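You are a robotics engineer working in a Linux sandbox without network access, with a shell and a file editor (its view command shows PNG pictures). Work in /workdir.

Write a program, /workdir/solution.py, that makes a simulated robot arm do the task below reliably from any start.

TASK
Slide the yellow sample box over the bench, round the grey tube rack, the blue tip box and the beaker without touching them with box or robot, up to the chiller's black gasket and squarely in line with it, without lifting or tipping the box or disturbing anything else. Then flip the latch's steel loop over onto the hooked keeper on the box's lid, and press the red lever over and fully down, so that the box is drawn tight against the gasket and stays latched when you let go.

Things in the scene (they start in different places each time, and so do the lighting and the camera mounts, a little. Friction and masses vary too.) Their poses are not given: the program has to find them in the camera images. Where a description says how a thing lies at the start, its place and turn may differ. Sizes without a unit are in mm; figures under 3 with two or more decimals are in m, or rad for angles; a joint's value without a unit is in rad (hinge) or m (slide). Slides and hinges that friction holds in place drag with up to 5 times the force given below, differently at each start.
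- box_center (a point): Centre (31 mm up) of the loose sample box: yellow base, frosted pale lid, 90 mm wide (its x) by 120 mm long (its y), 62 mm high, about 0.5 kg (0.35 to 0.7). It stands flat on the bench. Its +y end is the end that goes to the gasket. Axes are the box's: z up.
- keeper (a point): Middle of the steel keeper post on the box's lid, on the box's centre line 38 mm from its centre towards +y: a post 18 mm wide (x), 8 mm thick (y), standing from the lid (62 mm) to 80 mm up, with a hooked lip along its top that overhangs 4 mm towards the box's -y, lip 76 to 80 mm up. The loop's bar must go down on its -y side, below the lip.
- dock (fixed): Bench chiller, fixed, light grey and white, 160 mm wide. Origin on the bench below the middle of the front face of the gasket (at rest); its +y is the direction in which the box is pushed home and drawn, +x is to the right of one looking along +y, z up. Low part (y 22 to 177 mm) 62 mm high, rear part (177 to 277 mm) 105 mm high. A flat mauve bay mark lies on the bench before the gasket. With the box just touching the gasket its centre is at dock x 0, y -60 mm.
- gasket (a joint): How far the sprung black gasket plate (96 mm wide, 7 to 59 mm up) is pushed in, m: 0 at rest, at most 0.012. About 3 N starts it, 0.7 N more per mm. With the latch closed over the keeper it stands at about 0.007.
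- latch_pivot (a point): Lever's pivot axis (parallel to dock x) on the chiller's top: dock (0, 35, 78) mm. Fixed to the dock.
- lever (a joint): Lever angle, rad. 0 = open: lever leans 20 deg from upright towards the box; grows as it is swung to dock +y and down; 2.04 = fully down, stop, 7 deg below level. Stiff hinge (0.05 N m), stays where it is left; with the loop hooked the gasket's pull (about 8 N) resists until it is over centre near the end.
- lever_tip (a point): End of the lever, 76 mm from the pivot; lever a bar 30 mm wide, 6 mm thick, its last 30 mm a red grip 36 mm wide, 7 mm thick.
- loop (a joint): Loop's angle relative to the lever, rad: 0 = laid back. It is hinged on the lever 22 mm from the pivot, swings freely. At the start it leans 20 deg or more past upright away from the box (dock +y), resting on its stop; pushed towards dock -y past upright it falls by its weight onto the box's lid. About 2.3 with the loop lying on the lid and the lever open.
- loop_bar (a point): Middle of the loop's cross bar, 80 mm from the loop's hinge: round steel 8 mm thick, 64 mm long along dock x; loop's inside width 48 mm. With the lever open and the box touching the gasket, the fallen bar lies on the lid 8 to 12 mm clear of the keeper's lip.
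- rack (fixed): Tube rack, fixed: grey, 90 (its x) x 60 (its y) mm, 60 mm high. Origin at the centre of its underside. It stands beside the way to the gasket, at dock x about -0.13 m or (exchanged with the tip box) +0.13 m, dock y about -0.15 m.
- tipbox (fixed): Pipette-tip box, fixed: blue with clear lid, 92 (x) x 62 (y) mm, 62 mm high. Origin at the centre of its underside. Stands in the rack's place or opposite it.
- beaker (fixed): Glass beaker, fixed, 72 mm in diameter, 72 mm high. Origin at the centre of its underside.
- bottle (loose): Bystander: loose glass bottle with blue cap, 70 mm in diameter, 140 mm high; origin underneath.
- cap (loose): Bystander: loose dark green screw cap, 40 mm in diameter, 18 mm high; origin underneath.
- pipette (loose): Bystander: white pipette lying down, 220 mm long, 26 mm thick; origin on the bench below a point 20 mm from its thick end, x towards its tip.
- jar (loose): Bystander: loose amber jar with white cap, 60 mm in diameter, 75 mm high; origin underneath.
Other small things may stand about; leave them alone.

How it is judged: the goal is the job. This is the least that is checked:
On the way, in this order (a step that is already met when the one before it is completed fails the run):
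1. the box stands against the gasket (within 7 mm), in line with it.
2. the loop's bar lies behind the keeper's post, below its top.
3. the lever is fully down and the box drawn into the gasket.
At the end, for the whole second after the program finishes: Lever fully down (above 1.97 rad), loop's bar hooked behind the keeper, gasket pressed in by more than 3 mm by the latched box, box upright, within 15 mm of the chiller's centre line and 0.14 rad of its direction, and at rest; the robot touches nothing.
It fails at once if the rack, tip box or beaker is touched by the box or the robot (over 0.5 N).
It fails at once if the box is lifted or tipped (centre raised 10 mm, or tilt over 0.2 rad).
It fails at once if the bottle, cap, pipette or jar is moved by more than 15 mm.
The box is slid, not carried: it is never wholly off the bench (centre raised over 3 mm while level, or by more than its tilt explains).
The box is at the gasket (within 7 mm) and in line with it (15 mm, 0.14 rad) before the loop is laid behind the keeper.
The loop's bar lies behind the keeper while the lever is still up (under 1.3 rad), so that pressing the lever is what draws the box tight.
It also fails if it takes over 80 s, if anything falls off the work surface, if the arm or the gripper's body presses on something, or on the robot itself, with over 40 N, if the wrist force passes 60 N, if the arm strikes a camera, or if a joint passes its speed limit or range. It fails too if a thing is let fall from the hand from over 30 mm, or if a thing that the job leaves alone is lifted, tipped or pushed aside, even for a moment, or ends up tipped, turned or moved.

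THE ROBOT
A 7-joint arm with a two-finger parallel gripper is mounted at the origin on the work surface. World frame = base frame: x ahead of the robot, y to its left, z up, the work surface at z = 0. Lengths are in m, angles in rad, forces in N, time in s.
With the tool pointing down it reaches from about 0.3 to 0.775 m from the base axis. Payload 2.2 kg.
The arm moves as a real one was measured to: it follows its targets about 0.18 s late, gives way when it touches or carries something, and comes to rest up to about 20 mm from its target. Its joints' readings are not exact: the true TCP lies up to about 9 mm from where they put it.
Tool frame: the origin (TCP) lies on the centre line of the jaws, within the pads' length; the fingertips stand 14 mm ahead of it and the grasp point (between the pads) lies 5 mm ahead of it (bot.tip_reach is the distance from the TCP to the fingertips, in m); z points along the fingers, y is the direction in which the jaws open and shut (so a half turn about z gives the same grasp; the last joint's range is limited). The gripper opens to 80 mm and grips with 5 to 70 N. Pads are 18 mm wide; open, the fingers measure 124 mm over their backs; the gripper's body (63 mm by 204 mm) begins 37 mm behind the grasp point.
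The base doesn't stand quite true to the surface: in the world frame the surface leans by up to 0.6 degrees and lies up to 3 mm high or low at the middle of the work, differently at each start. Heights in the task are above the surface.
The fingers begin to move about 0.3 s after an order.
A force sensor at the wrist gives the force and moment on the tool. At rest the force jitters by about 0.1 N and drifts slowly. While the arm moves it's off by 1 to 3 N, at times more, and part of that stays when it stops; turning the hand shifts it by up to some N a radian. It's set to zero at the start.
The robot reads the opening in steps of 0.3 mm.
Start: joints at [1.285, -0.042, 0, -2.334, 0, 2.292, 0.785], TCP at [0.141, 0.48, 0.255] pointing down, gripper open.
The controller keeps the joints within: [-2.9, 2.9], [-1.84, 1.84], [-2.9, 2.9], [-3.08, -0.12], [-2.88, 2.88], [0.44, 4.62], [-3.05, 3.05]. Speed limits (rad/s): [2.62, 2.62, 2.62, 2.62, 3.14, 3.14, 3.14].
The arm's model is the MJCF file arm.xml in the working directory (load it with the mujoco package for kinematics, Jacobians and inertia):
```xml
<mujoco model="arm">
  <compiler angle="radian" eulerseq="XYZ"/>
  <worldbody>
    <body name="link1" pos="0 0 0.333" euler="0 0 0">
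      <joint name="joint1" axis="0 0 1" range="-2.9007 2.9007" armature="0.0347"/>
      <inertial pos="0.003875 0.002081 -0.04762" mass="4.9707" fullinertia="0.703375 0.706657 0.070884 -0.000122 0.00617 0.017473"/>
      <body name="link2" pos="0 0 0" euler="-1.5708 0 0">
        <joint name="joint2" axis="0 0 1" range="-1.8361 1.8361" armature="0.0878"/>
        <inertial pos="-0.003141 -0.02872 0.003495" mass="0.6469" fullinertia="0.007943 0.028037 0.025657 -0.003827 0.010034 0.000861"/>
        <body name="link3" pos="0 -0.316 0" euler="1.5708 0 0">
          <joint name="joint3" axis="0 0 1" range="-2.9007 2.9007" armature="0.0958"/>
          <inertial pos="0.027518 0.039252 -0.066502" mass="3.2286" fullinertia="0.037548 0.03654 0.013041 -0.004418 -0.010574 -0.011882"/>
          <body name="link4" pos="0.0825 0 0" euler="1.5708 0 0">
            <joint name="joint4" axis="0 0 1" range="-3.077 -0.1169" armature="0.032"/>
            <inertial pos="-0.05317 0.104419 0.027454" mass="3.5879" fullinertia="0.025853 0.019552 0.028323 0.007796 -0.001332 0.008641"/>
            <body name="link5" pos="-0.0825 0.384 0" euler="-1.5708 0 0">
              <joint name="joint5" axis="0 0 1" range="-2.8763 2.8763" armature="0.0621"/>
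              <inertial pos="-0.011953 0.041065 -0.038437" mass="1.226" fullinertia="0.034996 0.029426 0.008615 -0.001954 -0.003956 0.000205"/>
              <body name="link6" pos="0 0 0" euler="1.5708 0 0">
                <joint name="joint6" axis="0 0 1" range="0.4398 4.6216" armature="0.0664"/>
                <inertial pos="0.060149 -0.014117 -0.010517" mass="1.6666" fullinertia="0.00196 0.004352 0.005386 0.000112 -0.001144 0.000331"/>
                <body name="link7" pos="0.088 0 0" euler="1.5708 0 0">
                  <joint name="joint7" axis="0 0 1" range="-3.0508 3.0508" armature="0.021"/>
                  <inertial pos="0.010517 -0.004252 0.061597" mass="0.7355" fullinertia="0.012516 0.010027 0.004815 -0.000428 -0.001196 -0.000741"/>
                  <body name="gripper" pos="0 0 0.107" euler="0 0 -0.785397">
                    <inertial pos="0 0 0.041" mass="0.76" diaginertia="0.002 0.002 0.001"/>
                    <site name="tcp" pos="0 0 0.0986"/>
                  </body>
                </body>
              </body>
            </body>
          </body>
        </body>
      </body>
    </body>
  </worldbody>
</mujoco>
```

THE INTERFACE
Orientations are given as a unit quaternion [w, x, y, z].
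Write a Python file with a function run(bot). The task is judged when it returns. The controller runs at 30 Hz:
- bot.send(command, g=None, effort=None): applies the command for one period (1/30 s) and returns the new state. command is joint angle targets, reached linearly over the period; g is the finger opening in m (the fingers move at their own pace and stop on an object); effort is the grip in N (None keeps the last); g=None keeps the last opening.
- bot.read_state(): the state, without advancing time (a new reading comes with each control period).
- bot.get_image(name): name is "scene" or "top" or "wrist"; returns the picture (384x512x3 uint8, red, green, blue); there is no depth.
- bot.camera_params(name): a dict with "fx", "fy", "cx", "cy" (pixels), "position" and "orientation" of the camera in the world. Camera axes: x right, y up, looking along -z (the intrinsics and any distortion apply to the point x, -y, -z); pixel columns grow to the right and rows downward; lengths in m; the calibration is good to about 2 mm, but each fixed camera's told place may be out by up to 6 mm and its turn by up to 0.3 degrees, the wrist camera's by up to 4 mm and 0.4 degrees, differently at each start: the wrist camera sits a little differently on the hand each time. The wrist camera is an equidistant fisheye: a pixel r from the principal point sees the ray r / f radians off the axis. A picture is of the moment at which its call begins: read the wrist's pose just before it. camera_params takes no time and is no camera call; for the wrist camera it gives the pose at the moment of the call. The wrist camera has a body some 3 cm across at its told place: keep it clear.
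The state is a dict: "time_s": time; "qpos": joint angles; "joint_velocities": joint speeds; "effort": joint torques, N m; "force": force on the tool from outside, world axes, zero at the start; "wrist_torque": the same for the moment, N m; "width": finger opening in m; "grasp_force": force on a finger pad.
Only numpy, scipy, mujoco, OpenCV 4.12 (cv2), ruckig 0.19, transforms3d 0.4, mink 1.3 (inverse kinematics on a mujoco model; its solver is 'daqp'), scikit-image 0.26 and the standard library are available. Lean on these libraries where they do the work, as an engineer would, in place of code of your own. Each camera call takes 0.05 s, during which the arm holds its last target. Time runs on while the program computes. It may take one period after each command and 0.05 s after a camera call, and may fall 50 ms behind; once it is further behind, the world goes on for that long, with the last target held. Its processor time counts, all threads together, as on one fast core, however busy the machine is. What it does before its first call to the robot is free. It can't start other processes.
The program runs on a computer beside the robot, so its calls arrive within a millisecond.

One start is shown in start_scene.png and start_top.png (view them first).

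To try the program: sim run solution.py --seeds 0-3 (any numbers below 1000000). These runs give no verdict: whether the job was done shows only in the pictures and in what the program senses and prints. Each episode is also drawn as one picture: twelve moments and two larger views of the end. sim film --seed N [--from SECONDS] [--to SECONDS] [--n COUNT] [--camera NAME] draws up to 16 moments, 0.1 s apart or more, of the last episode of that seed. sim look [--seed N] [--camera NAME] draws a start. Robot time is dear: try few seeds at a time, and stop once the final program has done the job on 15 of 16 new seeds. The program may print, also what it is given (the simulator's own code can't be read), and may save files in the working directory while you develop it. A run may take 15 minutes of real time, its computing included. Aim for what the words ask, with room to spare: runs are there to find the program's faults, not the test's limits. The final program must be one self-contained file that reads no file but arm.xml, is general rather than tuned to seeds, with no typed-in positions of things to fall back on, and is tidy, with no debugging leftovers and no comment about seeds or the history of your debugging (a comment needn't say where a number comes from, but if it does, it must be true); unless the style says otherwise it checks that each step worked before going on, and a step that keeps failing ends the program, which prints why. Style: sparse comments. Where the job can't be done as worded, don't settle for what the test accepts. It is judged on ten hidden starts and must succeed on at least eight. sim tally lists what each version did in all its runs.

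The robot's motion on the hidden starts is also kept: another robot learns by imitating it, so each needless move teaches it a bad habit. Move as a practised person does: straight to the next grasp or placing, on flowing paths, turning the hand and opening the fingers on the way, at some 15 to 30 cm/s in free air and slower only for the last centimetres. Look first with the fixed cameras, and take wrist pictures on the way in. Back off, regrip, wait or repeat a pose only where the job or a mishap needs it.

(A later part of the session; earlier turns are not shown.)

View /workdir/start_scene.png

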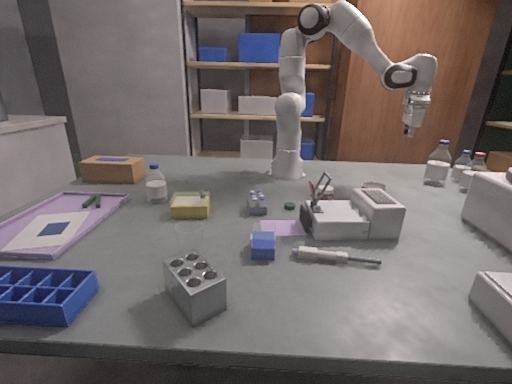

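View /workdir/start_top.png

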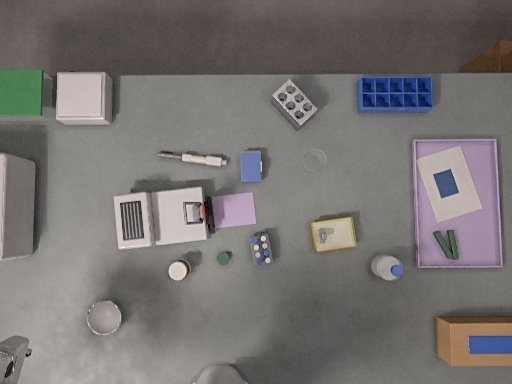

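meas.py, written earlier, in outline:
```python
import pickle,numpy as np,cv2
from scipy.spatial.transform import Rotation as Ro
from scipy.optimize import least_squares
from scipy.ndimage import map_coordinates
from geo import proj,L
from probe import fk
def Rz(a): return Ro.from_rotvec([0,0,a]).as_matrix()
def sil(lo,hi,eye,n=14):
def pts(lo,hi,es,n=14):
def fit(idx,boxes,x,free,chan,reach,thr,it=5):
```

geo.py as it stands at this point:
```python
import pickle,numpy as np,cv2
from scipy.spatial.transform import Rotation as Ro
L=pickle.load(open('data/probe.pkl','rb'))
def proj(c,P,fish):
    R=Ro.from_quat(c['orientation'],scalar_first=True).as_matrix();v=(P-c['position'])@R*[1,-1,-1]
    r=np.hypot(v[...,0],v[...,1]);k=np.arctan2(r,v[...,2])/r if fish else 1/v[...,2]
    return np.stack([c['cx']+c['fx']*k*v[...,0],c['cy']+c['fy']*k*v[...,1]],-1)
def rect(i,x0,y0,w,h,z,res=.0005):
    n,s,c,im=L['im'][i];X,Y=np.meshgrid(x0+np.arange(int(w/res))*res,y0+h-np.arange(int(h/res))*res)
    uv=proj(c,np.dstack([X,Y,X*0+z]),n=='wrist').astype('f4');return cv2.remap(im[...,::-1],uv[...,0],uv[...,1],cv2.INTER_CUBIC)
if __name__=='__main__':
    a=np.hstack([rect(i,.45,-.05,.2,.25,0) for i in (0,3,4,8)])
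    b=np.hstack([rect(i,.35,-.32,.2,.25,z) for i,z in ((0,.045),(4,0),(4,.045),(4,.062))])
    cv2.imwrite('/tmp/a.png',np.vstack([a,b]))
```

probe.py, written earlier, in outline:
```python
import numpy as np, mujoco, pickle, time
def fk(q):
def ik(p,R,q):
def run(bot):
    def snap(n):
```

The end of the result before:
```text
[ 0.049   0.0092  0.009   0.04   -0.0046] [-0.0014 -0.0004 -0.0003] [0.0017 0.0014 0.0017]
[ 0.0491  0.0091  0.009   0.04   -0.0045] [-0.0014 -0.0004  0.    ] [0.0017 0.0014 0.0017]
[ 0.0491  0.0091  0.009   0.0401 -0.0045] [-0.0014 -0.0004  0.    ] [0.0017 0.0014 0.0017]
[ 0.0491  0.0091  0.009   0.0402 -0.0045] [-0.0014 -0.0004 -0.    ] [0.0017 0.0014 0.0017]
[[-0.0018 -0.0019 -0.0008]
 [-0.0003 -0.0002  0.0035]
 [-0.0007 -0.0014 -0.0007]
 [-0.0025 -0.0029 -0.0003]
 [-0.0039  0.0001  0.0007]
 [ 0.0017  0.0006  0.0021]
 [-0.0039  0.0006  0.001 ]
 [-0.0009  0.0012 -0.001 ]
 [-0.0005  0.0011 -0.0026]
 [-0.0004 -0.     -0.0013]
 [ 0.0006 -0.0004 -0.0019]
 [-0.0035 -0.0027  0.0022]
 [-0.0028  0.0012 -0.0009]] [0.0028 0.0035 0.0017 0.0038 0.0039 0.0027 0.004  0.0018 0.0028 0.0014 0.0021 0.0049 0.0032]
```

```bash
cd /workdir; cat > obs.py <<'E'
from meas import *
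import glob,io,contextlib
from geo import proj
V=[];W=[]
for f in sorted(glob.glob('data/start_*.pkl')):
    S=pickle.load(open(f,'rb'));n,s,c,im=S[0];L['im'][0]=S[0]
    def rect(pose,x0,y0,w,h,z,res=.002):
        X,Y=np.meshgrid(x0+np.arange(int(w/res))*res,y0+np.arange(int(h/res))*res)
        uv=proj(c,np.dstack([X,Y,X*0+z])@Rz(pose[3]).T+pose[:3],0).astype('f4');return cv2.remap(im,uv[...,0],uv[...,1],cv2.INTER_CUBIC)
    r=rect(np.zeros(4),.3,-.2,.5,.5,0).astype('f4');m=((np.minimum(r[...,0],r[...,2])-r[...,1])/(r.mean(2)+10)>.08).astype('u1')
    k,lab,st,ce=cv2.connectedComponentsWithStats(m);i=1+st[1:,4].argmax();p=ce[i]*.002+[.3,-.2]
    x,_=fit([0],lambda x:[([-x[4]/2,-x[5],0],[x[4]/2,0,1e-4],1)],[p[0],p[1]+.065,0,0,.1,.13],[0,1,3,4,5],[.5,-1,.5],5,5)
    V.append(rect(x[:4],-.22,-.56,.44,.68,.06,.0015)[::-1,:,::-1])
    n,s,c2,im2=S[1];u=proj(c2,x[:3]+[0,.04,.12],0).astype(int);W.append(cv2.resize(im2[u[1]-30:u[1]+30,u[0]-25:u[0]+25,::-1],(293,352),interpolation=cv2.INTER_CUBIC))
cv2.imwrite('/tmp/a.png',np.vstack([np.hstack(V[:6]),np.hstack(V[6:]),np.hstack(W[:6]),np.hstack(W[6:])]))
E
python obs.py
```

View /tmp/a.png

```text
[0] [0.5638 0.1359 0.     0.0722 0.1008 0.1313] 56 0.06
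[0] [ 0.5778  0.2143  0.     -0.0497  0.1002  0.1321] 56 0.08
[0] [ 0.5741  0.2316  0.     -0.0175  0.1006  0.1317] 56 0.09
[0] [0.5633 0.238  0.     0.1004 0.1007 0.1316] 56 0.06
[0] [ 0.6203  0.1291  0.     -0.0479  0.1016  0.1312] 56 0.08
[0] [ 0.5962  0.0484  0.     -0.017   0.1012  0.1309] 56 0.05
[0] [ 0.5549  0.0421  0.     -0.0536  0.1005  0.1307] 56 0.05
[0] [0.6213 0.1118 0.     0.0716 0.1009 0.1305] 56 0.08
[0] [0.5703 0.1793 0.     0.0052 0.1008 0.1319] 56 0.1
[0] [0.5798 0.0665 0.     0.0412 0.1009 0.131 ] 56 0.11
[0] [ 0.5951  0.1079  0.     -0.0335  0.1006  0.1315] 56 0.07
[0] [ 0.5881  0.0434  0.     -0.0385  0.1007  0.1302] 56 0.08
```

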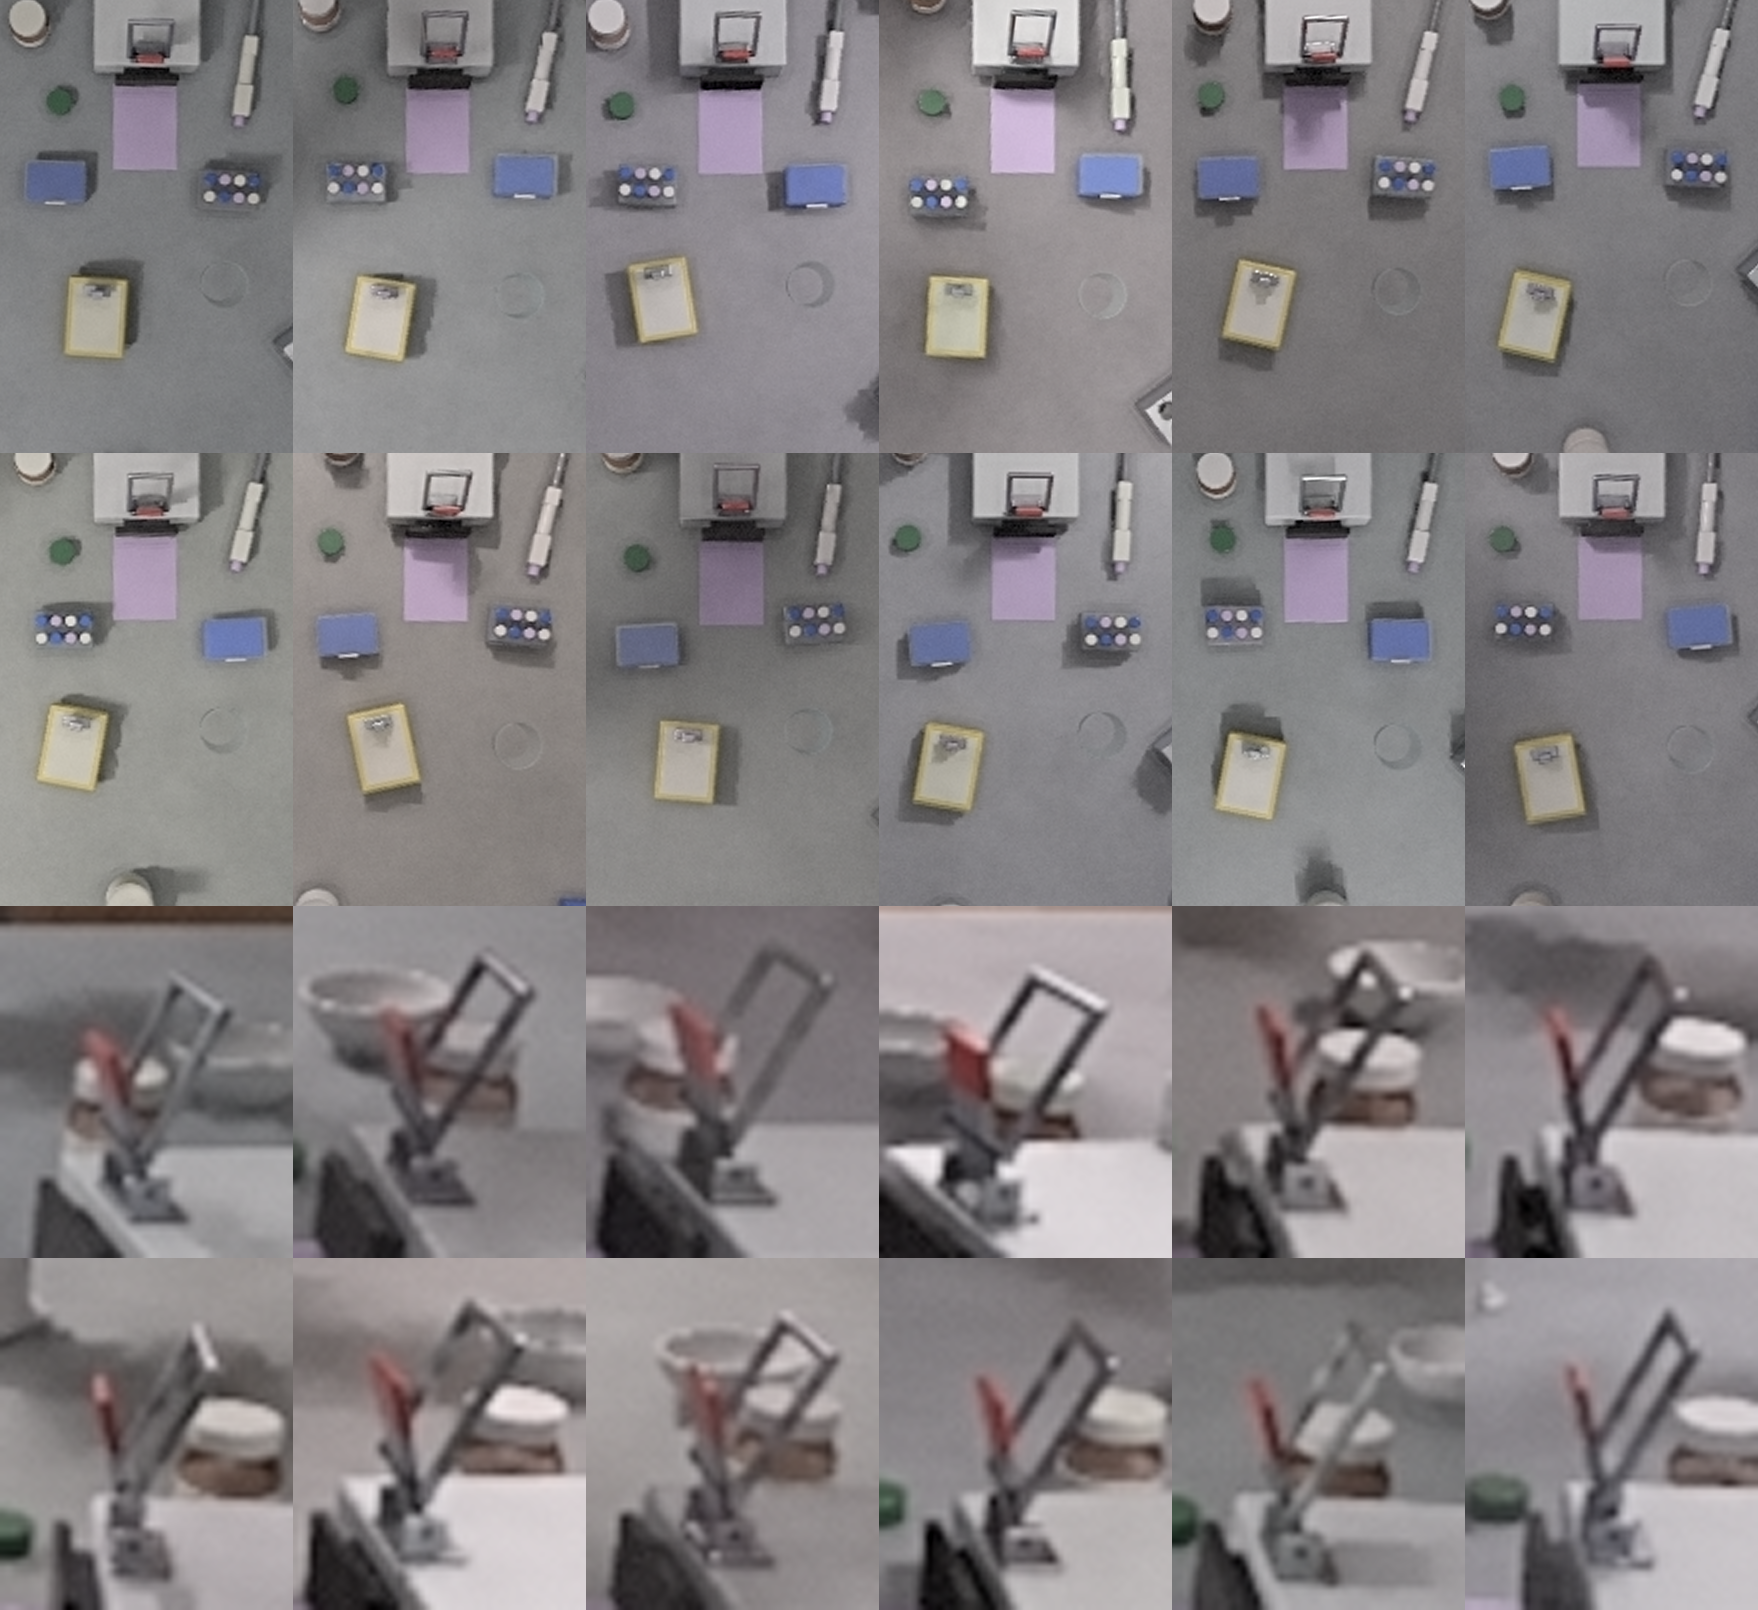

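```bash
cd /workdir; cat > localsim.py <<'E'
"""Stand-in for the arm, fitted to the probe log."""
import numpy as np, mujoco, collections
class Bot:
    tip_reach=.0136
    def __init__(s,fs=1.,delay=.06,ext=None,seed=0):
        s.m=m=mujoco.MjModel.from_xml_path('arm.xml');m.opt.timestep=1/900;m.opt.gravity[:]=0;m.opt.integrator=3
        m.dof_frictionloss[:]=np.array([.76,1.25,.58,1,.8,.58,.51])*fs;m.dof_damping[:]=[.37,.5,.12,.6,.07,0,0];m.opt.noslip_iterations=3
        s.d=mujoco.MjData(m);s.d.qpos[:]=[1.285,-.04,0,-2.334,0,2.292,.785];s.c=s.d.qpos.copy();s.buf=collections.deque([s.c]*int(delay*900));s.ext=ext;s.F=np.zeros(3);s.log=[];s.w=.08;s.rng=np.random.default_rng(seed)
        mujoco.mj_forward(m,s.d)
    def adv(s,c,n):
        m,d=s.m,s.d;J=np.zeros((6,7));Jt=np.zeros((3,7))
        for i in range(n):
            s.buf.append(s.c+(c-s.c)*(i+1)/n);t=s.buf.popleft();mujoco.mj_step1(m,d);mujoco.mj_jacBody(m,d,J[:3],J[3:],m.nbody-1);mujoco.mj_jacSite(m,d,Jt,None,0)
            K=np.diag([40,30,50,25,35,25,10.])+J.T@np.diag([400]*3+[15]*3)@J;D=np.diag([4,6,5,5,3,2,1.])+J.T@np.diag([37]*3+[2]*3)@J
            s.F=s.ext(d.site_xpos[0],Jt@d.qvel,d.time) if s.ext else np.zeros(3)
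            d.qfrc_applied[:]=K@(t-d.qpos)-D@d.qvel+d.qfrc_bias-np.array([-.54,-1.45,-.28,1.08,0,0,0])+Jt.T@s.F;mujoco.mj_step2(m,d)
        s.c=np.array(c)
    def read_state(s): return dict(time_s=s.d.time,qpos=s.d.qpos.copy(),joint_velocities=s.d.qvel.copy(),force=s.F+s.rng.normal(0,.15,3),width=s.w)
    def send(s,c,g=None,effort=None):
        s.adv(np.array(c),30);r=s.read_state();s.log.append((np.array(c),r));return r
    def get_image(s,n): s.adv(s.c,45)
if __name__=='__main__':
    import pickle;from probe import fk
    L=pickle.load(open('data/probe.pkl','rb'));b=Bot();b.d.qpos[:]=L['st'][0][0];b.c=b.d.qpos.copy();t=.15;E=[]
    for c,st in L['st']:
        if st['time_s']-t>.04:b.get_image(0)
        t=st['time_s'];r=b.send(c);E.append(fk(r['qpos'])[0]-fk(st['qpos'])[0])
    print(np.abs(E).max(0),np.std(E,0))
E
python localsim.py
```

```text
[0.00128199 0.00236767 0.0015528 ] [0.00051982 0.00073484 0.00068365]
```

```bash
cd /workdir; cat > solution.py <<'E'
"""Slide the sample box to the chiller by its keeper, flip the loop over and press the lever.

A pose is (x, y, z, yaw). A hand pose is the fingertips' pose followed by the lean, the angle
by which the fingers point ahead of straight down. Units are m, rad, N and s.
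"""
from collections import deque

import cv2
import mink
import mujoco
import numpy as np
from scipy.ndimage import map_coordinates, maximum_filter1d
from scipy.spatial.transform import Rotation

DT = 1 / 30
TRIES = 3

BOX_SIZE = np.array([0.090, 0.120])
BOX_RIM_HEIGHT = 0.047
BOX_INSERT_SIZE = np.array([0.077, 0.107])
HOME_Y = -0.060
MARK_WIDTH, MARK_NEAR_Y = 0.101, -0.131
PIVOT = np.array([0.0, 0.035, 0.078])
LEVER_OPEN_LEAN, LEVER_STOP = np.radians(-20), 2.04
LOOP_HINGE_RADIUS, LOOP_LENGTH, LOOP_REST = 0.022, 0.080, np.radians(40)
BAR_RADIUS, GRIP_HALF_THICKNESS, PAD_HALF_WIDTH = 0.004, 0.0035, 0.009

# Leaning keeps the hand and its camera clear of the lever while the box is pushed home.
SLIDE_LEAN = np.radians(30)
KEEPER_HOLD = np.array([0.0, 0.041, 0.070, 0.0])
GRIP_FORCE, HOLD_DOWN_FORCE, LEVER_FORCE, FORCE_LIMIT = 30.0, 3.5, 13.0, 28.0

YELLOW, MAUVE, RED, DARK = (0.5, 0.5, -1), (0.5, -1, 0.5), (1, -0.5, -0.5), (-1 / 3,) * 3


class Stop(Exception):
    """The job cannot go on."""


# ---------------------------------------------------------------- geometry

def turn_z(angle):
    c, s = np.cos(angle), np.sin(angle)
    return np.array([[c, -s, 0], [s, c, 0], [0, 0, 1]])


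def turn_x(angle):
    c, s = np.cos(angle), np.sin(angle)
    return np.array([[1, 0, 0], [0, c, -s], [0, s, c]])


def wrap(angle):
    return (angle + np.pi) % (2 * np.pi) - np.pi


def place(pose, points):
    return np.asarray(points) @ turn_z(pose[3]).T + pose[:3]


def compose(pose, local):
    return np.r_[place(pose, local[:3]), pose[3] + local[3]]


def relative(pose, other):
    return np.r_[(other[:3] - pose[:3]) @ turn_z(pose[3]), wrap(other[3] - pose[3])]


def hand_pose(frame, y, z, lean=0.0):
    """Fingertips on the frame's centre plane, jaws along its x."""
    return np.r_[compose(frame, (0, y, z, 0)), lean]


def hand_rotation(hand):
    return turn_z(hand[3]) @ turn_x(hand[4]) @ np.array([[0, 1, 0], [1, 0, 0], [0, 0, -1.0]])


def on_lever(angle, points):
    """Lever frame (z along the lever, -y its pressed face) to dock frame."""
    return np.asarray(points) @ turn_x(-(angle + LEVER_OPEN_LEAN)).T + PIVOT


def loop_bar(lever, lean):
    return on_lever(lever, (0, 0, LOOP_HINGE_RADIUS)) + LOOP_LENGTH * np.array([0, np.sin(lean), np.cos(lean)])


def corners(low, high):
    return np.array(np.meshgrid(*zip(low, high))).reshape(3, -1).T


def rectangle(size, z):
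    return np.c_[np.array([[1, 1], [-1, 1], [-1, -1], [1, -1], [1, 1]]) * size / 2, np.full(5, z)]


# ---------------------------------------------------------------- vision

class View:
    """One picture with its camera; for the wrist camera, also the hand that hides part of it."""

    def __init__(self, image, params, tool=None, opening=0.0):
        self.image = image.astype(np.float32)
        self.eye = np.array(params["position"], float)
        self.axes = Rotation.from_quat(params["orientation"], scalar_first=True).as_matrix() * [1, -1, -1]
        self.focal = np.array([params["fx"], params["fy"]])
        self.centre = np.array([params["cx"], params["cy"]])
        self.tool, self.opening = tool, opening

    def project(self, points):
        ray = (points - self.eye) @ self.axes
        if self.tool is None:
            return self.centre + self.focal * ray[..., :2] / ray[..., 2:]
        off_axis = np.linalg.norm(ray[..., :2], axis=-1, keepdims=True) + 1e-12
        return self.centre + self.focal * ray[..., :2] * np.arctan2(off_axis, ray[..., 2:]) / off_axis

    def lift(self, pixels, z):
        """Where a fixed camera's pixels meet the plane at height z."""
        ray = np.c_[(pixels - self.centre) / self.focal, np.ones(len(pixels))] @ self.axes.T
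        return self.eye + ray * (z - self.eye[2]) / ray[:, 2:]

    def chart(self, pose, xs, ys, z):
        """The picture resampled on a level grid of the pose's frame."""
        grid = np.stack(np.broadcast_arrays(xs[None, :], ys[:, None], z), axis=-1)
        pixels = self.project(place(pose, grid)).astype(np.float32)
        return cv2.remap(self.image, pixels, None, cv2.INTER_LINEAR, borderMode=cv2.BORDER_REPLICATE)

    def hidden_by_hand(self, points):
        position, rotation = self.tool
        eye, ray = (self.eye - position) @ rotation, (points - self.eye) @ rotation + 1e-12
        inner = self.opening / 2 - 0.001
        blocks = [((-0.034, -0.104, -0.100), (0.034, 0.104, -0.031))]
        for side in (1, -1):
            blocks += [((-0.011, side * inner, -0.006), (0.011, side * (inner + 0.017), 0.014)),
                       ((-0.013, side * inner, -0.032), (0.013, side * (inner + 0.028), -0.004))]
        cuts = (np.array(blocks)[:, :, None] - eye) / ray
        enter, leave = cuts.min(axis=1).max(axis=-1), cuts.max(axis=1).min(axis=-1)
        return ((enter < leave) & (enter < 1)).any(axis=0)

    def silhouette(self, points, to_world):
        pixels = self.project(to_world(points)).astype(np.float32)
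        order = cv2.convexHull(pixels, clockwise=True, returnPoints=False).ravel()
        return points[np.r_[order, order[0]]]


def sample_outlines(outlines, spacing):
    points, tangents = [], []
    for outline in outlines:
        for a, b in zip(outline, outline[1:]):
            count = int(np.linalg.norm(b - a) / spacing)
            points += [a + (b - a) * (i + 1) / (count + 1) for i in range(count)]
            tangents += [(b - a) / np.linalg.norm(b - a)] * count
    return np.array(points), np.array(tangents)


def fit_outlines(view, colour, outlines, to_world, guess, spread, search, spacing=0.004, behind_hand=True):
    """Fit the parameters of to_world so that the outlines, which have the colour on their left,
    lie on the picture's edges. Returns None unless most of what should be seen agrees."""
    channel = view.image @ np.float32(colour)
    points, tangents = sample_outlines(outlines, spacing)
    params, spread = np.array(guess, float), np.array(spread)

    def pixels(p):
        return view.project(to_world(p, points))

    def edge_strength(at, normals, reach):
        steps = np.arange(-reach - 1.5, reach + 1.6, 0.5)
        probes = at[:, None] + normals[:, None] * steps[:, None]
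        profile = map_coordinates(channel, probes[..., ::-1].transpose(2, 0, 1), order=1, cval=np.nan)
        return steps[3:-3], np.nan_to_num(profile[:, :-6] - profile[:, 6:]).clip(0)

    def visible(p):
        at = pixels(p)
        seen = ((at > 4) & (at < np.array(channel.shape[::-1]) - 5)).all(axis=1)
        return seen & ~view.hidden_by_hand(to_world(p, points)) if view.tool and behind_hand else seen

    at = pixels(params)
    along = view.project(to_world(params, points + 0.001 * tangents)) - at
    normals = along[:, ::-1] * [-1, 1] / np.linalg.norm(along, axis=1, keepdims=True)

    steps, strength = edge_strength(at, normals, search)
    strength = maximum_filter1d(strength * visible(params)[:, None], 7, axis=1)
    shifts = np.mgrid[-search:search + 1:2, -search:search + 1:2].reshape(2, -1).T
    shifts = shifts[np.linalg.norm(shifts, axis=1) <= search]
    index = np.rint(2 * (shifts @ normals.T + search)).astype(int)
    at = at + shifts[np.sqrt(strength)[np.arange(len(at)), index].sum(axis=1).argmax()]

    for reach in (7, 5, 3, 3):
        seen = visible(params)
        if seen.sum() < 15:
            return None
        steps, strength = edge_strength(at, normals, reach)
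        peak = strength.max(axis=1)
        found = seen & (peak > max(3.0, 0.3 * np.percentile(peak[seen], 75)))
        near_peak = abs(steps - steps[strength.argmax(axis=1), None]) <= 2.5
        mass = (strength - 0.6 * peak[:, None]).clip(0) * near_peak
        edges = at + normals * (mass @ steps / (mass.sum(axis=1) + 1e-9))[:, None]
        miss = ((edges - at) * normals).sum(axis=1)
        for _ in range(3):
            weight = found / (1 + (miss / (0.25 * reach)) ** 2)
            at = pixels(params)
            slope = np.stack([((pixels(params + d) - at) * normals).sum(axis=1) / 0.01
                              for d in 0.01 * np.diag(spread)], axis=1)
            miss = ((edges - at) * normals).sum(axis=1)
            change = np.linalg.solve(slope.T * weight @ slope + np.eye(len(params)),
                                     slope.T * weight @ miss - (params - guess) / (spread + 1e-12))
            params += change * spread
            miss -= slope @ change
        at = pixels(params)
    return params if (found & (abs(miss) < 1.5)).sum() > 0.45 * seen.sum() else None


def fit_box(view, guess, spread, search):
    base = corners((*-BOX_SIZE / 2, 0), (*BOX_SIZE / 2, BOX_RIM_HEIGHT))
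    outlines = [view.silhouette(base, lambda p: place(guess, p)), rectangle(BOX_INSERT_SIZE, BOX_RIM_HEIGHT)[::-1]]
    return fit_outlines(view, YELLOW, outlines, place, guess, spread, search)


def fit_dock(view, guess, spread, search):
    x, near, far = MARK_WIDTH / 2, MARK_NEAR_Y, -0.008
    outline = np.array([[-x, far, 0], [-x, near, 0], [x, near, 0], [x, far, 0]])
    return fit_outlines(view, MAUVE, [outline], place, guess, spread, search)


def fit_lever(view, dock, angle):
    """Returns the red grip's offset across the dock and the lever's angle."""
    def to_world(params, points):
        return place(dock, on_lever(params[1], points) + (params[0], 0, params[2]))

    guess = np.array([0, angle, 0])
    grip = corners((-0.018, -GRIP_HALF_THICKNESS, 0.046), (0.018, GRIP_HALF_THICKNESS, 0.076))
    outline = view.silhouette(grip, lambda p: to_world(guess, p))
    fit = fit_outlines(view, RED, [outline], to_world, guess, (0.005, 0.2, 0.001), 50, spacing=0.002)
    return None if fit is None else fit[:2]


def wrist_mount_error(view):
    """The wrist camera's offset from its told place, in the tool frame, from the look of the pads."""
    position, rotation = view.tool

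    def to_world(shift, points):
        return (points - shift) @ rotation.T + position

    inner = view.opening / 2 - 0.0003
    pads = [corners((-0.0104, side * inner, -0.0045), (0.0076, side * (inner + 0.009), 0.0091)) for side in (1, -1)]
    outlines = [view.silhouette(pad, lambda p: to_world(0, p)) for pad in pads]
    shift = fit_outlines(view, DARK, outlines, to_world, np.zeros(3), (0.002,) * 3, 18, 0.0015, behind_hand=False)
    return shift if shift is not None and np.linalg.norm(shift) < 0.006 else np.zeros(3)


def find_rectangle(view, mask, z, size, name):
    """Pose of the masked patch closest to the given width and length, y along its length."""
    mask = cv2.morphologyEx(mask.astype(np.uint8), cv2.MORPH_CLOSE, np.ones((3, 3), np.uint8))
    best, least = None, 0.035
    for contour in cv2.findContours(mask, cv2.RETR_EXTERNAL, cv2.CHAIN_APPROX_SIMPLE)[0]:
        if len(contour) < 4:
            continue
        centre, sides, angle = cv2.minAreaRect(np.float32(view.lift(contour[:, 0], z)[:, :2] * 1000))
        misfit = abs(np.sort(sides) / 1000 - size).sum()
        if misfit < least:
            yaw = np.radians(angle) + (np.pi / 2 if sides[0] > sides[1] else 0)
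            best, least = np.array([centre[0] / 1000, centre[1] / 1000, 0, yaw]), misfit
    if best is None:
        raise Stop(f"the top camera does not show the {name}")
    return best


def both_ways(pose):
    return [np.r_[pose[:3], wrap(pose[3] + turn)] for turn in (0, np.pi)]


def find_dock(top):
    red, green, blue = top.image.transpose(2, 0, 1)
    mauve = (np.minimum(red, blue) - green) / (green + 20)
    mark = find_rectangle(top, mauve > 0.075, 0, (MARK_WIDTH, -MARK_NEAR_Y), "bay mark")
    ends = [compose(pose, (0, -MARK_NEAR_Y / 2, 0, 0)) for pose in both_ways(mark)]
    across, along = np.linspace(-0.04, 0.04, 15), np.linspace(-0.01, 0.015, 9)
    darkest = min(ends, key=lambda pose: top.chart(pose, across, along, 0.045).mean(axis=(1, 2)).min())
    dock = fit_dock(top, darkest, (0.01, 0.01, 0, 0.1), 6)
    if dock is None:
        raise Stop("the bay mark's outline is unclear")
    return dock


def find_box(top):
    red, green, blue = top.image.transpose(2, 0, 1)
    yellow = ((np.minimum(red, green) - blue) / (green + 20) > 0.19) & (green > 0.8 * red)
    box = find_rectangle(top, yellow, BOX_RIM_HEIGHT, BOX_SIZE, "yellow box")
    across, along = np.linspace(-0.022, 0.022, 15), np.linspace(0.028, 0.046, 7)
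    return max(both_ways(box), key=lambda pose: top.chart(pose, across, along, 0.066)[..., 0].std())


class Bench:
    """Map, in the dock's frame, of the distance to the things the box has to keep away from."""

    CELL = 0.002

    def __init__(self, top, dock, box):
        self.xs, self.ys = np.arange(-0.30, 0.30, self.CELL), np.arange(-0.56, 0.0, self.CELL)
        x, y = np.meshgrid(self.xs, self.ys)
        lab = cv2.cvtColor(top.chart(dock, self.xs, self.ys, 0.066) / 255, cv2.COLOR_RGB2Lab)
        lab -= np.median(lab[::4, ::4], axis=(0, 1))
        light, chroma = lab[..., 0], np.hypot(lab[..., 1], lab[..., 2])

        start = relative(dock, box)
        expected = (np.hypot(x - start[0], y - start[1]) < 0.09) | ((abs(x) < 0.07) & (y > -0.16))
        taken = (chroma > 18) & ~expected

        detail = abs(light - cv2.GaussianBlur(light, (0, 0), 4))
        unlike_bench = cv2.blur(np.maximum(chroma, detail) * ~expected, (42, 26))
        self.gate = []
        for side in (-1, 1):
            window = (abs(x - side * 0.13) < 0.05) & (abs(y + 0.15) < 0.05)
            at = np.argmax(unlike_bench * window)
            if unlike_bench.flat[at] < 3:
                raise Stop("the top camera does not show both the rack and the tip box")
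            self.gate.append((x.flat[at], y.flat[at]))
            taken |= (abs(x - x.flat[at]) < 0.050) & (abs(y - y.flat[at]) < 0.037)

        # The beaker shows only as a faint ring with calm bench on either side.
        faint = abs(light - cv2.GaussianBlur(light, (0, 0), 2)).clip(0, 2.5)
        radius = np.hypot(*np.mgrid[-26:27, -26:27]) * self.CELL
        ring, inside, outside = (cv2.filter2D(faint, -1, band / band.sum()) for band in (
            abs(radius - 0.0355) < 0.002, radius < 0.029, abs(radius - 0.047) < 0.004))
        score = (ring - np.maximum(inside, outside)) * ~(taken | expected)
        at = np.argmax(score)
        self.beaker = (x.flat[at], y.flat[at], score.flat[at])
        taken |= np.hypot(x - x.flat[at], y - y.flat[at]) < 0.040
        self.distance = cv2.distanceTransform(np.uint8(~taken), cv2.DIST_L2, 5) * self.CELL

    def clearance(self, way):
        rim = sample_outlines([rectangle(BOX_SIZE, 0)], 0.015)[0]
        rim = np.vstack([rim, rectangle(BOX_SIZE, 0)])
        points = np.vstack([place(pose, rim) for pose in way])
        cells = [(points[:, 1] - self.ys[0]) / self.CELL, (points[:, 0] - self.xs[0]) / self.CELL]
        return map_coordinates(self.distance, cells, order=1, mode="nearest").min()

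    def plan(self, start):
        """Box poses along the shortest roomy curve onto the centre line, then up to near the gasket."""
        near = HOME_Y - 0.014
        join = min(start[1] + 0.21, near)
        u = np.linspace(0, 1, 25)[:, None]
        ways = []
        for share in np.linspace(0.6, -0.1, 8):
            corner = np.array([0, start[1] + share * (join - start[1]), 0, 0])
            curve = (1 - u) ** 2 * start * [1, 1, 0, 1] + 2 * u * (1 - u) * corner + u ** 2 * [0, join, 0, 0]
            ways.append(np.vstack([curve, [[0, y, 0, 0] for y in np.linspace(join, near, 9)[1:]]]))
        rooms = np.array([self.clearance(way) for way in ways])
        if rooms.max() < 0.010:
            raise Stop("there is no clear way to the gasket")
        return ways[np.argmax(rooms >= min(0.035, rooms.max() - 0.002))]


# ---------------------------------------------------------------- motion

class Arm:
    """Follows a smoothed stream of hand poses, making up for the servo's lag, friction and sag."""

    JOINT_STIFFNESS = np.diag([40, 30, 50, 25, 35, 25, 10.0])
    JOINT_DAMPING = np.diag([4.4, 6.5, 5.1, 5.6, 3.1, 2, 1])
    HAND_STIFFNESS = np.diag([400.0] * 3 + [15.0] * 3)
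    HAND_DAMPING = np.diag([37.0] * 3 + [2.0] * 3)
    FRICTION = np.array([0.6, 1.0, 0.45, 0.8, 0.65, 0.45, 0.4])
    GAIN = np.array([600.0] * 3 + [25.0, 25.0, 20.0])
    PROPORTIONAL, INTEGRAL = 0.6, 3.5
    TRIM_LIMIT = np.array([22.0] * 3 + [2.5] * 3)
    TURN_RATE = 0.8
    WINDOW = np.hanning(15)[1:-1] / np.hanning(15).sum()

    def __init__(self, bot):
        self.bot = bot
        self.model = mujoco.MjModel.from_xml_path("arm.xml")
        self.data = mujoco.MjData(self.model)
        self.ik = mink.Configuration(self.model)
        self.reach_task = mink.FrameTask("tcp", "site", position_cost=1.0, orientation_cost=0.3)
        self.posture_task = mink.PostureTask(self.model, cost=[0, 0, 0.003, 0, 0, 0, 0])
        self.limits = [mink.ConfigurationLimit(self.model, min_distance_from_limits=0.05)]

        self.state = bot.read_state()
        q = np.array(self.state["qpos"])
        self.ik.update(q)
        self.posture_task.set_target(q)
        self.goal = self.hand()
        self.trail = deque([self.goal] * len(self.WINDOW), maxlen=len(self.WINDOW))
        self.sent = deque([self.goal] * 3, maxlen=3)
        self.speed = np.zeros(7)
        self.trim = np.zeros(6)
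        self.tare = np.zeros(3)
        self.hold_down = None
        self.opening = None
        self.mount_error = np.zeros(3)

    def tool(self):
        self.data.qpos[:] = self.state["qpos"]
        mujoco.mj_kinematics(self.model, self.data)
        return self.data.site_xpos[0].copy(), self.data.site_xmat[0].reshape(3, 3).copy()

    def hand(self):
        position, rotation = self.tool()
        yaw = np.arctan2(rotation[1, 1], rotation[0, 1])
        return np.r_[position + self.bot.tip_reach * rotation[:, 2], yaw, np.arcsin(rotation[2, 0])]

    def force(self):
        return self.state["force"] - self.tare

    def zero_force(self):
        self.tare = np.array(self.state["force"])

    def look(self):
        self.state = self.bot.read_state()
        tool, params = self.tool(), self.bot.camera_params("wrist")
        view = View(self.bot.get_image("wrist"), params, tool, self.state["width"])
        view.eye += tool[1] @ self.mount_error
        return view

    def solve(self, hand):
        rotation = hand_rotation(hand)
        position = hand[:3] - self.bot.tip_reach * rotation[:, 2]
        self.reach_task.set_target(mink.SE3.from_rotation_and_translation(mink.SO3.from_matrix(rotation), position))
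        for _ in range(2):
            tasks = [self.reach_task, self.posture_task]
            self.ik.integrate_inplace(mink.solve_ik(self.ik, tasks, DT, "daqp", 1e-4, limits=self.limits), DT)
        if np.linalg.norm(self.reach_task.compute_error(self.ik)[:3]) > 0.01:
            raise Stop("the way is out of the arm's reach")
        return self.ik.q

    def error(self):
        """How far the hand is from the pose that the delayed servo should have reached by now."""
        position, rotation = self.tool()
        due = self.sent[0]
        turn = Rotation.from_matrix(hand_rotation(due) @ rotation.T).as_rotvec()
        return np.r_[due[:3] - position - self.bot.tip_reach * rotation[:, 2], turn]

    def step(self):
        error = self.error()
        if self.hold_down is not None:
            error[2] = 0.5 * (self.force()[2] - self.hold_down) / self.GAIN[2]
        self.trim = (self.trim + self.INTEGRAL * DT * self.GAIN * error).clip(-self.TRIM_LIMIT, self.TRIM_LIMIT)

        self.trail.append(self.goal)
        hand = self.WINDOW @ np.array(self.trail)
        self.sent.append(hand)
        before = self.ik.q
        q = self.solve(hand)
        speed = (q - before) / DT
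        gain_in_speed, self.speed = speed - self.speed, speed

        model, data = self.model, self.ik.data
        flange, tip, inertial = np.zeros((6, 7)), np.zeros((6, 7)), np.zeros(7)
        mujoco.mj_jacBody(model, data, flange[:3], flange[3:], model.body("gripper").id)
        mujoco.mj_jac(model, data, tip[:3], tip[3:], hand[:3], model.body("gripper").id)
        mujoco.mj_makeM(model, data)
        mujoco.mj_mulM(model, data, inertial, gain_in_speed / DT)
        speed = speed + gain_in_speed / 2
        torque = ((self.JOINT_DAMPING + flange.T @ self.HAND_DAMPING @ flange) @ speed + inertial
                  + self.FRICTION * np.tanh(speed / 0.02)
                  + tip.T @ (self.PROPORTIONAL * self.GAIN * error + self.trim))
        command = q + np.linalg.solve(self.JOINT_STIFFNESS + flange.T @ self.HAND_STIFFNESS @ flange, torque)
        self.state = self.bot.send(command, self.opening, GRIP_FORCE)
        if np.linalg.norm(self.force()) > FORCE_LIMIT:
            raise Stop("the hand met something unexpected")

    def follow(self, way, speed, until=None):
        """Lead the goal through the hand poses; the hand trails it and rounds the corners.
        Returns True if until() cut the move short."""
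        time_left = DT
        for target in way:
            while True:
                gap = target - self.goal
                needed = max(np.linalg.norm(gap[:3]) / speed, abs(gap[3:]).max() / self.TURN_RATE)
                if needed <= time_left:
                    self.goal, time_left = target, time_left - needed
                    break
                self.goal, time_left = self.goal + gap * time_left / needed, DT
                self.step()
                if until and until():
                    return True
        if time_left < DT / 2:
            self.step()
        return False

    def wait(self, seconds, until=None):
        for _ in range(round(seconds / DT)):
            if until and until():
                return True
            self.step()
        return bool(until and until())

    def halt(self):
        """Drop the rest of the move and come to rest near the present pose."""
        self.goal = self.sent[-1]
        self.trail.extend([self.goal] * len(self.trail))


# ---------------------------------------------------------------- the job

class Job:
    def __init__(self, bot):
        self.arm = arm = Arm(bot)
        top = View(bot.get_image("top"), bot.camera_params("top"))
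        arm.mount_error = wrist_mount_error(arm.look())
        self.dock, self.box = find_dock(top), find_box(top)
        self.bench = Bench(top, self.dock, self.box)
        self.bench.plan(relative(self.dock, self.box))
        self.lever = 0.05

    def repeat(self, attempt, failure):
        for _ in range(TRIES):
            if attempt():
                return
            print(failure)
        raise Stop(f"{failure}, {TRIES} times")

    def run(self):
        self.approach_box()
        self.repeat(self.dock_box, "the box did not get home to the gasket")
        self.repeat(self.flip_loop, "the loop does not lie behind the keeper")
        self.repeat(self.close_lever, "the latch did not close on the box")

    def see_box(self, view, spread, search):
        box = fit_box(view, self.box, spread, search)
        if box is not None:
            self.box = box
        return box is not None

    def approach_box(self):
        arm, from_above = self.arm, self.box
        arm.follow([hand_pose(self.box, 0.095, 0.185, SLIDE_LEAN / 3)], 0.30)
        self.repeat(lambda: self.see_box(arm.look(), (0.02, 0.02, 0.01, 0.05), 40) or arm.wait(0.2),
                    "the wrist camera does not show the box")
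        self.dock[:3] += self.box[:3] - from_above[:3]

    def grip_keeper(self):
        arm = self.arm
        _, y, z, _ = KEEPER_HOLD
        arm.follow([hand_pose(self.box, y + 0.005, z + 0.050, SLIDE_LEAN)], 0.20)
        arm.follow([hand_pose(self.box, y, z + 0.028, SLIDE_LEAN)], 0.11)
        if not self.see_box(arm.look(), (0.005, 0.005, 0.005, 0.03), 14):
            return False
        arm.opening = 0.034
        arm.zero_force()

        def on_lid():
            return arm.force()[2] > 5

        if arm.follow([hand_pose(self.box, y, z, SLIDE_LEAN)], 0.06, on_lid) or arm.wait(0.25, on_lid):
            arm.halt()
            arm.goal = arm.hand() + (0, 0, 0.003, 0, 0)
        arm.opening = 0.0
        arm.wait(0.25)
        arm.zero_force()
        arm.wait(1.0, lambda: arm.state["grasp_force"] > 0.7 * GRIP_FORCE or arm.state["width"] < 0.01)
        if self.holding():
            return True
        arm.opening = 0.08
        arm.wait(0.6)
        return False

    def holding(self):
        return abs(self.arm.state["width"] - 0.018) < 0.004

    def slide_home(self):
        arm = self.arm
        hold = relative(self.box, arm.goal)
        hold[[0, 3]] = 0
        arm.hold_down = HOLD_DOWN_FORCE
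        height = arm.goal[2]

        def hand_for(box):
            hand = np.r_[compose(compose(self.dock, box), hold), SLIDE_LEAN]
            hand[2] = height
            return hand

        def box_now():
            return compose(arm.hand(), relative(hold, np.zeros(4)))

        way = self.bench.plan(relative(self.dock, box_now()))[1:]
        for look_at in (-0.235, -0.165):
            stretch, way = way[way[:, 1] < look_at], way[way[:, 1] >= look_at]
            if len(stretch):
                arm.follow(map(hand_for, stretch), 0.15)
                view = arm.look()
                self.box = box_now()
                if self.see_box(view, (0.002, 0.002, 0.001, 0.03), 10):
                    hold = relative(self.box, arm.hand())
                dock = fit_dock(view, self.dock, (0.01, 0.01, 0.005, 0.03), 24)
                if dock is not None:
                    self.dock = dock
        drag = deque(maxlen=15)

        def push():
            return -(arm.force() @ turn_z(self.dock[3]))[1]

        def lost():
            drag.append(push())
            return not self.holding()

        if arm.follow(map(hand_for, way), 0.13, lost):
            return False
        arm.follow([hand_for((0, HOME_Y - 0.003, 0, 0))], 0.05, lost)
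        touched = arm.follow([hand_for((0, HOME_Y + 0.012, 0, 0))], 0.025, lambda: push() > np.median(drag) + 3)
        arm.halt()
        self.box = box_now()
        return touched

    def let_go(self):
        arm = self.arm
        arm.opening = 0.04
        arm.wait(0.2)
        arm.hold_down = None
        arm.goal = np.r_[arm.hand()[:3], arm.goal[3:]]
        arm.wait(1.0, lambda: arm.state["width"] > 0.024)

    def dock_box(self):
        arm = self.arm
        self.repeat(self.grip_keeper, "the fingers did not get hold of the keeper")
        touched = self.slide_home()
        self.let_go()
        arm.opening = 0.08 if not touched else 0.04
        arm.follow([arm.goal + (0, 0, 0.085, 0, 0)], 0.18)
        view = arm.look()
        if not (self.see_box(view, (0.003, 0.003, 0.002, 0.03), 14) and touched):
            return False
        self.dock[2] = self.box[2]
        lever = fit_lever(view, self.dock, self.lever)
        if lever is not None:
            self.dock, self.lever = compose(self.dock, (lever[0], 0, 0, 0)), lever[1]
        x, y, _, yaw = relative(self.dock, self.box)
        print(f"box at the gasket: {x * 1000:.1f} mm aside, gap {(HOME_Y - y) * 1000:.1f} mm, turned {yaw:.3f} rad")
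        return abs(x) < 0.008 and y > HOME_Y - 0.005 and abs(yaw) < 0.07

    def flip_loop(self):
        arm, dock = self.arm, self.dock
        arm.opening = 0.0
        rest = self.lever + LEVER_OPEN_LEAN + LOOP_REST
        _, bar_y, bar_z = loop_bar(self.lever, rest)
        behind = BAR_RADIUS + PAD_HALF_WIDTH
        arm.follow([hand_pose(dock, bar_y - 0.055, bar_z + 0.022, SLIDE_LEAN / 2),
                    hand_pose(dock, bar_y + 0.010, bar_z + 0.028),
                    hand_pose(dock, bar_y + behind + 0.022, bar_z + 0.015)], 0.18)
        arm.follow([hand_pose(dock, bar_y + behind + 0.020, bar_z - 0.014)], 0.12)
        arc = [loop_bar(self.lever, lean) + (0, behind, -0.011) for lean in np.linspace(rest, -0.2, 6)]
        arm.follow([hand_pose(dock, y, z) for _, y, z in arc], 0.10)
        _, tip_y, tip_z = on_lever(self.lever, (0, -GRIP_HALF_THICKNESS, 0.076))
        arm.follow([hand_pose(dock, tip_y - PAD_HALF_WIDTH - 0.014, arc[-1][2])], 0.12)
        arm.follow([hand_pose(dock, tip_y - PAD_HALF_WIDTH - 0.012, tip_z - 0.012)], 0.10)
        arm.wait(0.15)
        return self.loop_is_laid(arm.look())

    def loop_is_laid(self, view):
        return True

    def close_lever(self):
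        arm, dock = self.arm, self.dock

        def pressing(angle):
            """The fingertips' front edge leads; past level their rear edge bears on the grip."""
            _, y, z = on_lever(angle, (0, -GRIP_HALF_THICKNESS, 0.064 + 0.003 * angle))
            past_level = max(0.0, angle + LEVER_OPEN_LEAN - np.pi / 2)
            return hand_pose(dock, y - PAD_HALF_WIDTH, z + 2 * PAD_HALF_WIDTH * np.tan(past_level))

        arm.zero_force()
        arm.follow(map(pressing, np.linspace(self.lever + 0.1, LEVER_STOP - 0.1, 16)), 0.09)
        down = pressing(LEVER_STOP)

        def stopped():
            return arm.force()[2] > LEVER_FORCE and arm.hand()[2] < down[2] + 0.006

        pressed = arm.follow([down, down - (0, 0, 0.014, 0, 0)], 0.03, stopped) or arm.wait(0.8, stopped)
        arm.halt()
        arm.follow([down + (0, 0, 0.03, 0, 0), hand_pose(dock, 0.07, 0.17)], 0.16)
        arm.wait(0.45)
        view = arm.look()
        lever = fit_lever(view, dock, LEVER_STOP)
        seen = self.see_box(view, (0.003, 0.005, 0.001, 0.02), 16)
        print(pressed, lever, seen, relative(dock, self.box))
        return True


def run(bot):
    try:
        Job(bot).run()
        print("done: the box is latched")
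    except Stop as reason:
        print(f"stopped: {reason}")
E
cat > tv.py <<'E'
import glob,pickle,time,numpy as np,cv2,sys
import solution as S
from probe import fk
np.set_printoptions(precision=4,suppress=True,linewidth=170)
for f in sorted(glob.glob('data/start_*.pkl')):
    D=pickle.load(open(f,'rb'));t=time.process_time();top=S.View(D[0][3],D[0][2]);d=S.find_dock(top);b=S.find_box(top);t1=time.process_time();B=S.Bench(top,d,b);w=B.plan(S.relative(d,b));t2=time.process_time()
    n,s,c,im=D[2];e=S.wrist_mount_error(S.View(im,c,fk(s['qpos']),s['width']));t3=time.process_time()
    print(d,S.relative(d,b),np.ravel(B.gate),np.array(B.beaker),round(B.clearance(w),3),e*1e3,np.diff([t,t1,t2,t3]).round(3))
E
OMP_NUM_THREADS=1 OPENBLAS_NUM_THREADS=1 python tv.py
```

```text
Traceback (most recent call last):
  File "/workdir/tv.py", line 6, in <module>
    D=pickle.load(open(f,'rb'));t=time.process_time();top=S.View(D[0][3],D[0][2]);d=S.find_dock(top);b=S.find_box(top);t1=time.process_time();B=S.Bench(top,d,b);w=B.plan(S.relative(d,b));t2=time.process_time()
                                                                                                       ~~~~~~~~~~^^^^^
  File "/workdir/solution.py", line 285, in find_box
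    box = find_rectangle(top, yellow, BOX_RIM_HEIGHT, BOX_SIZE, "yellow box")
  File "/workdir/solution.py", line 261, in find_rectangle
    raise Stop(f"the top camera does not show the {name}")
solution.Stop: the top camera does not show the yellow box
```

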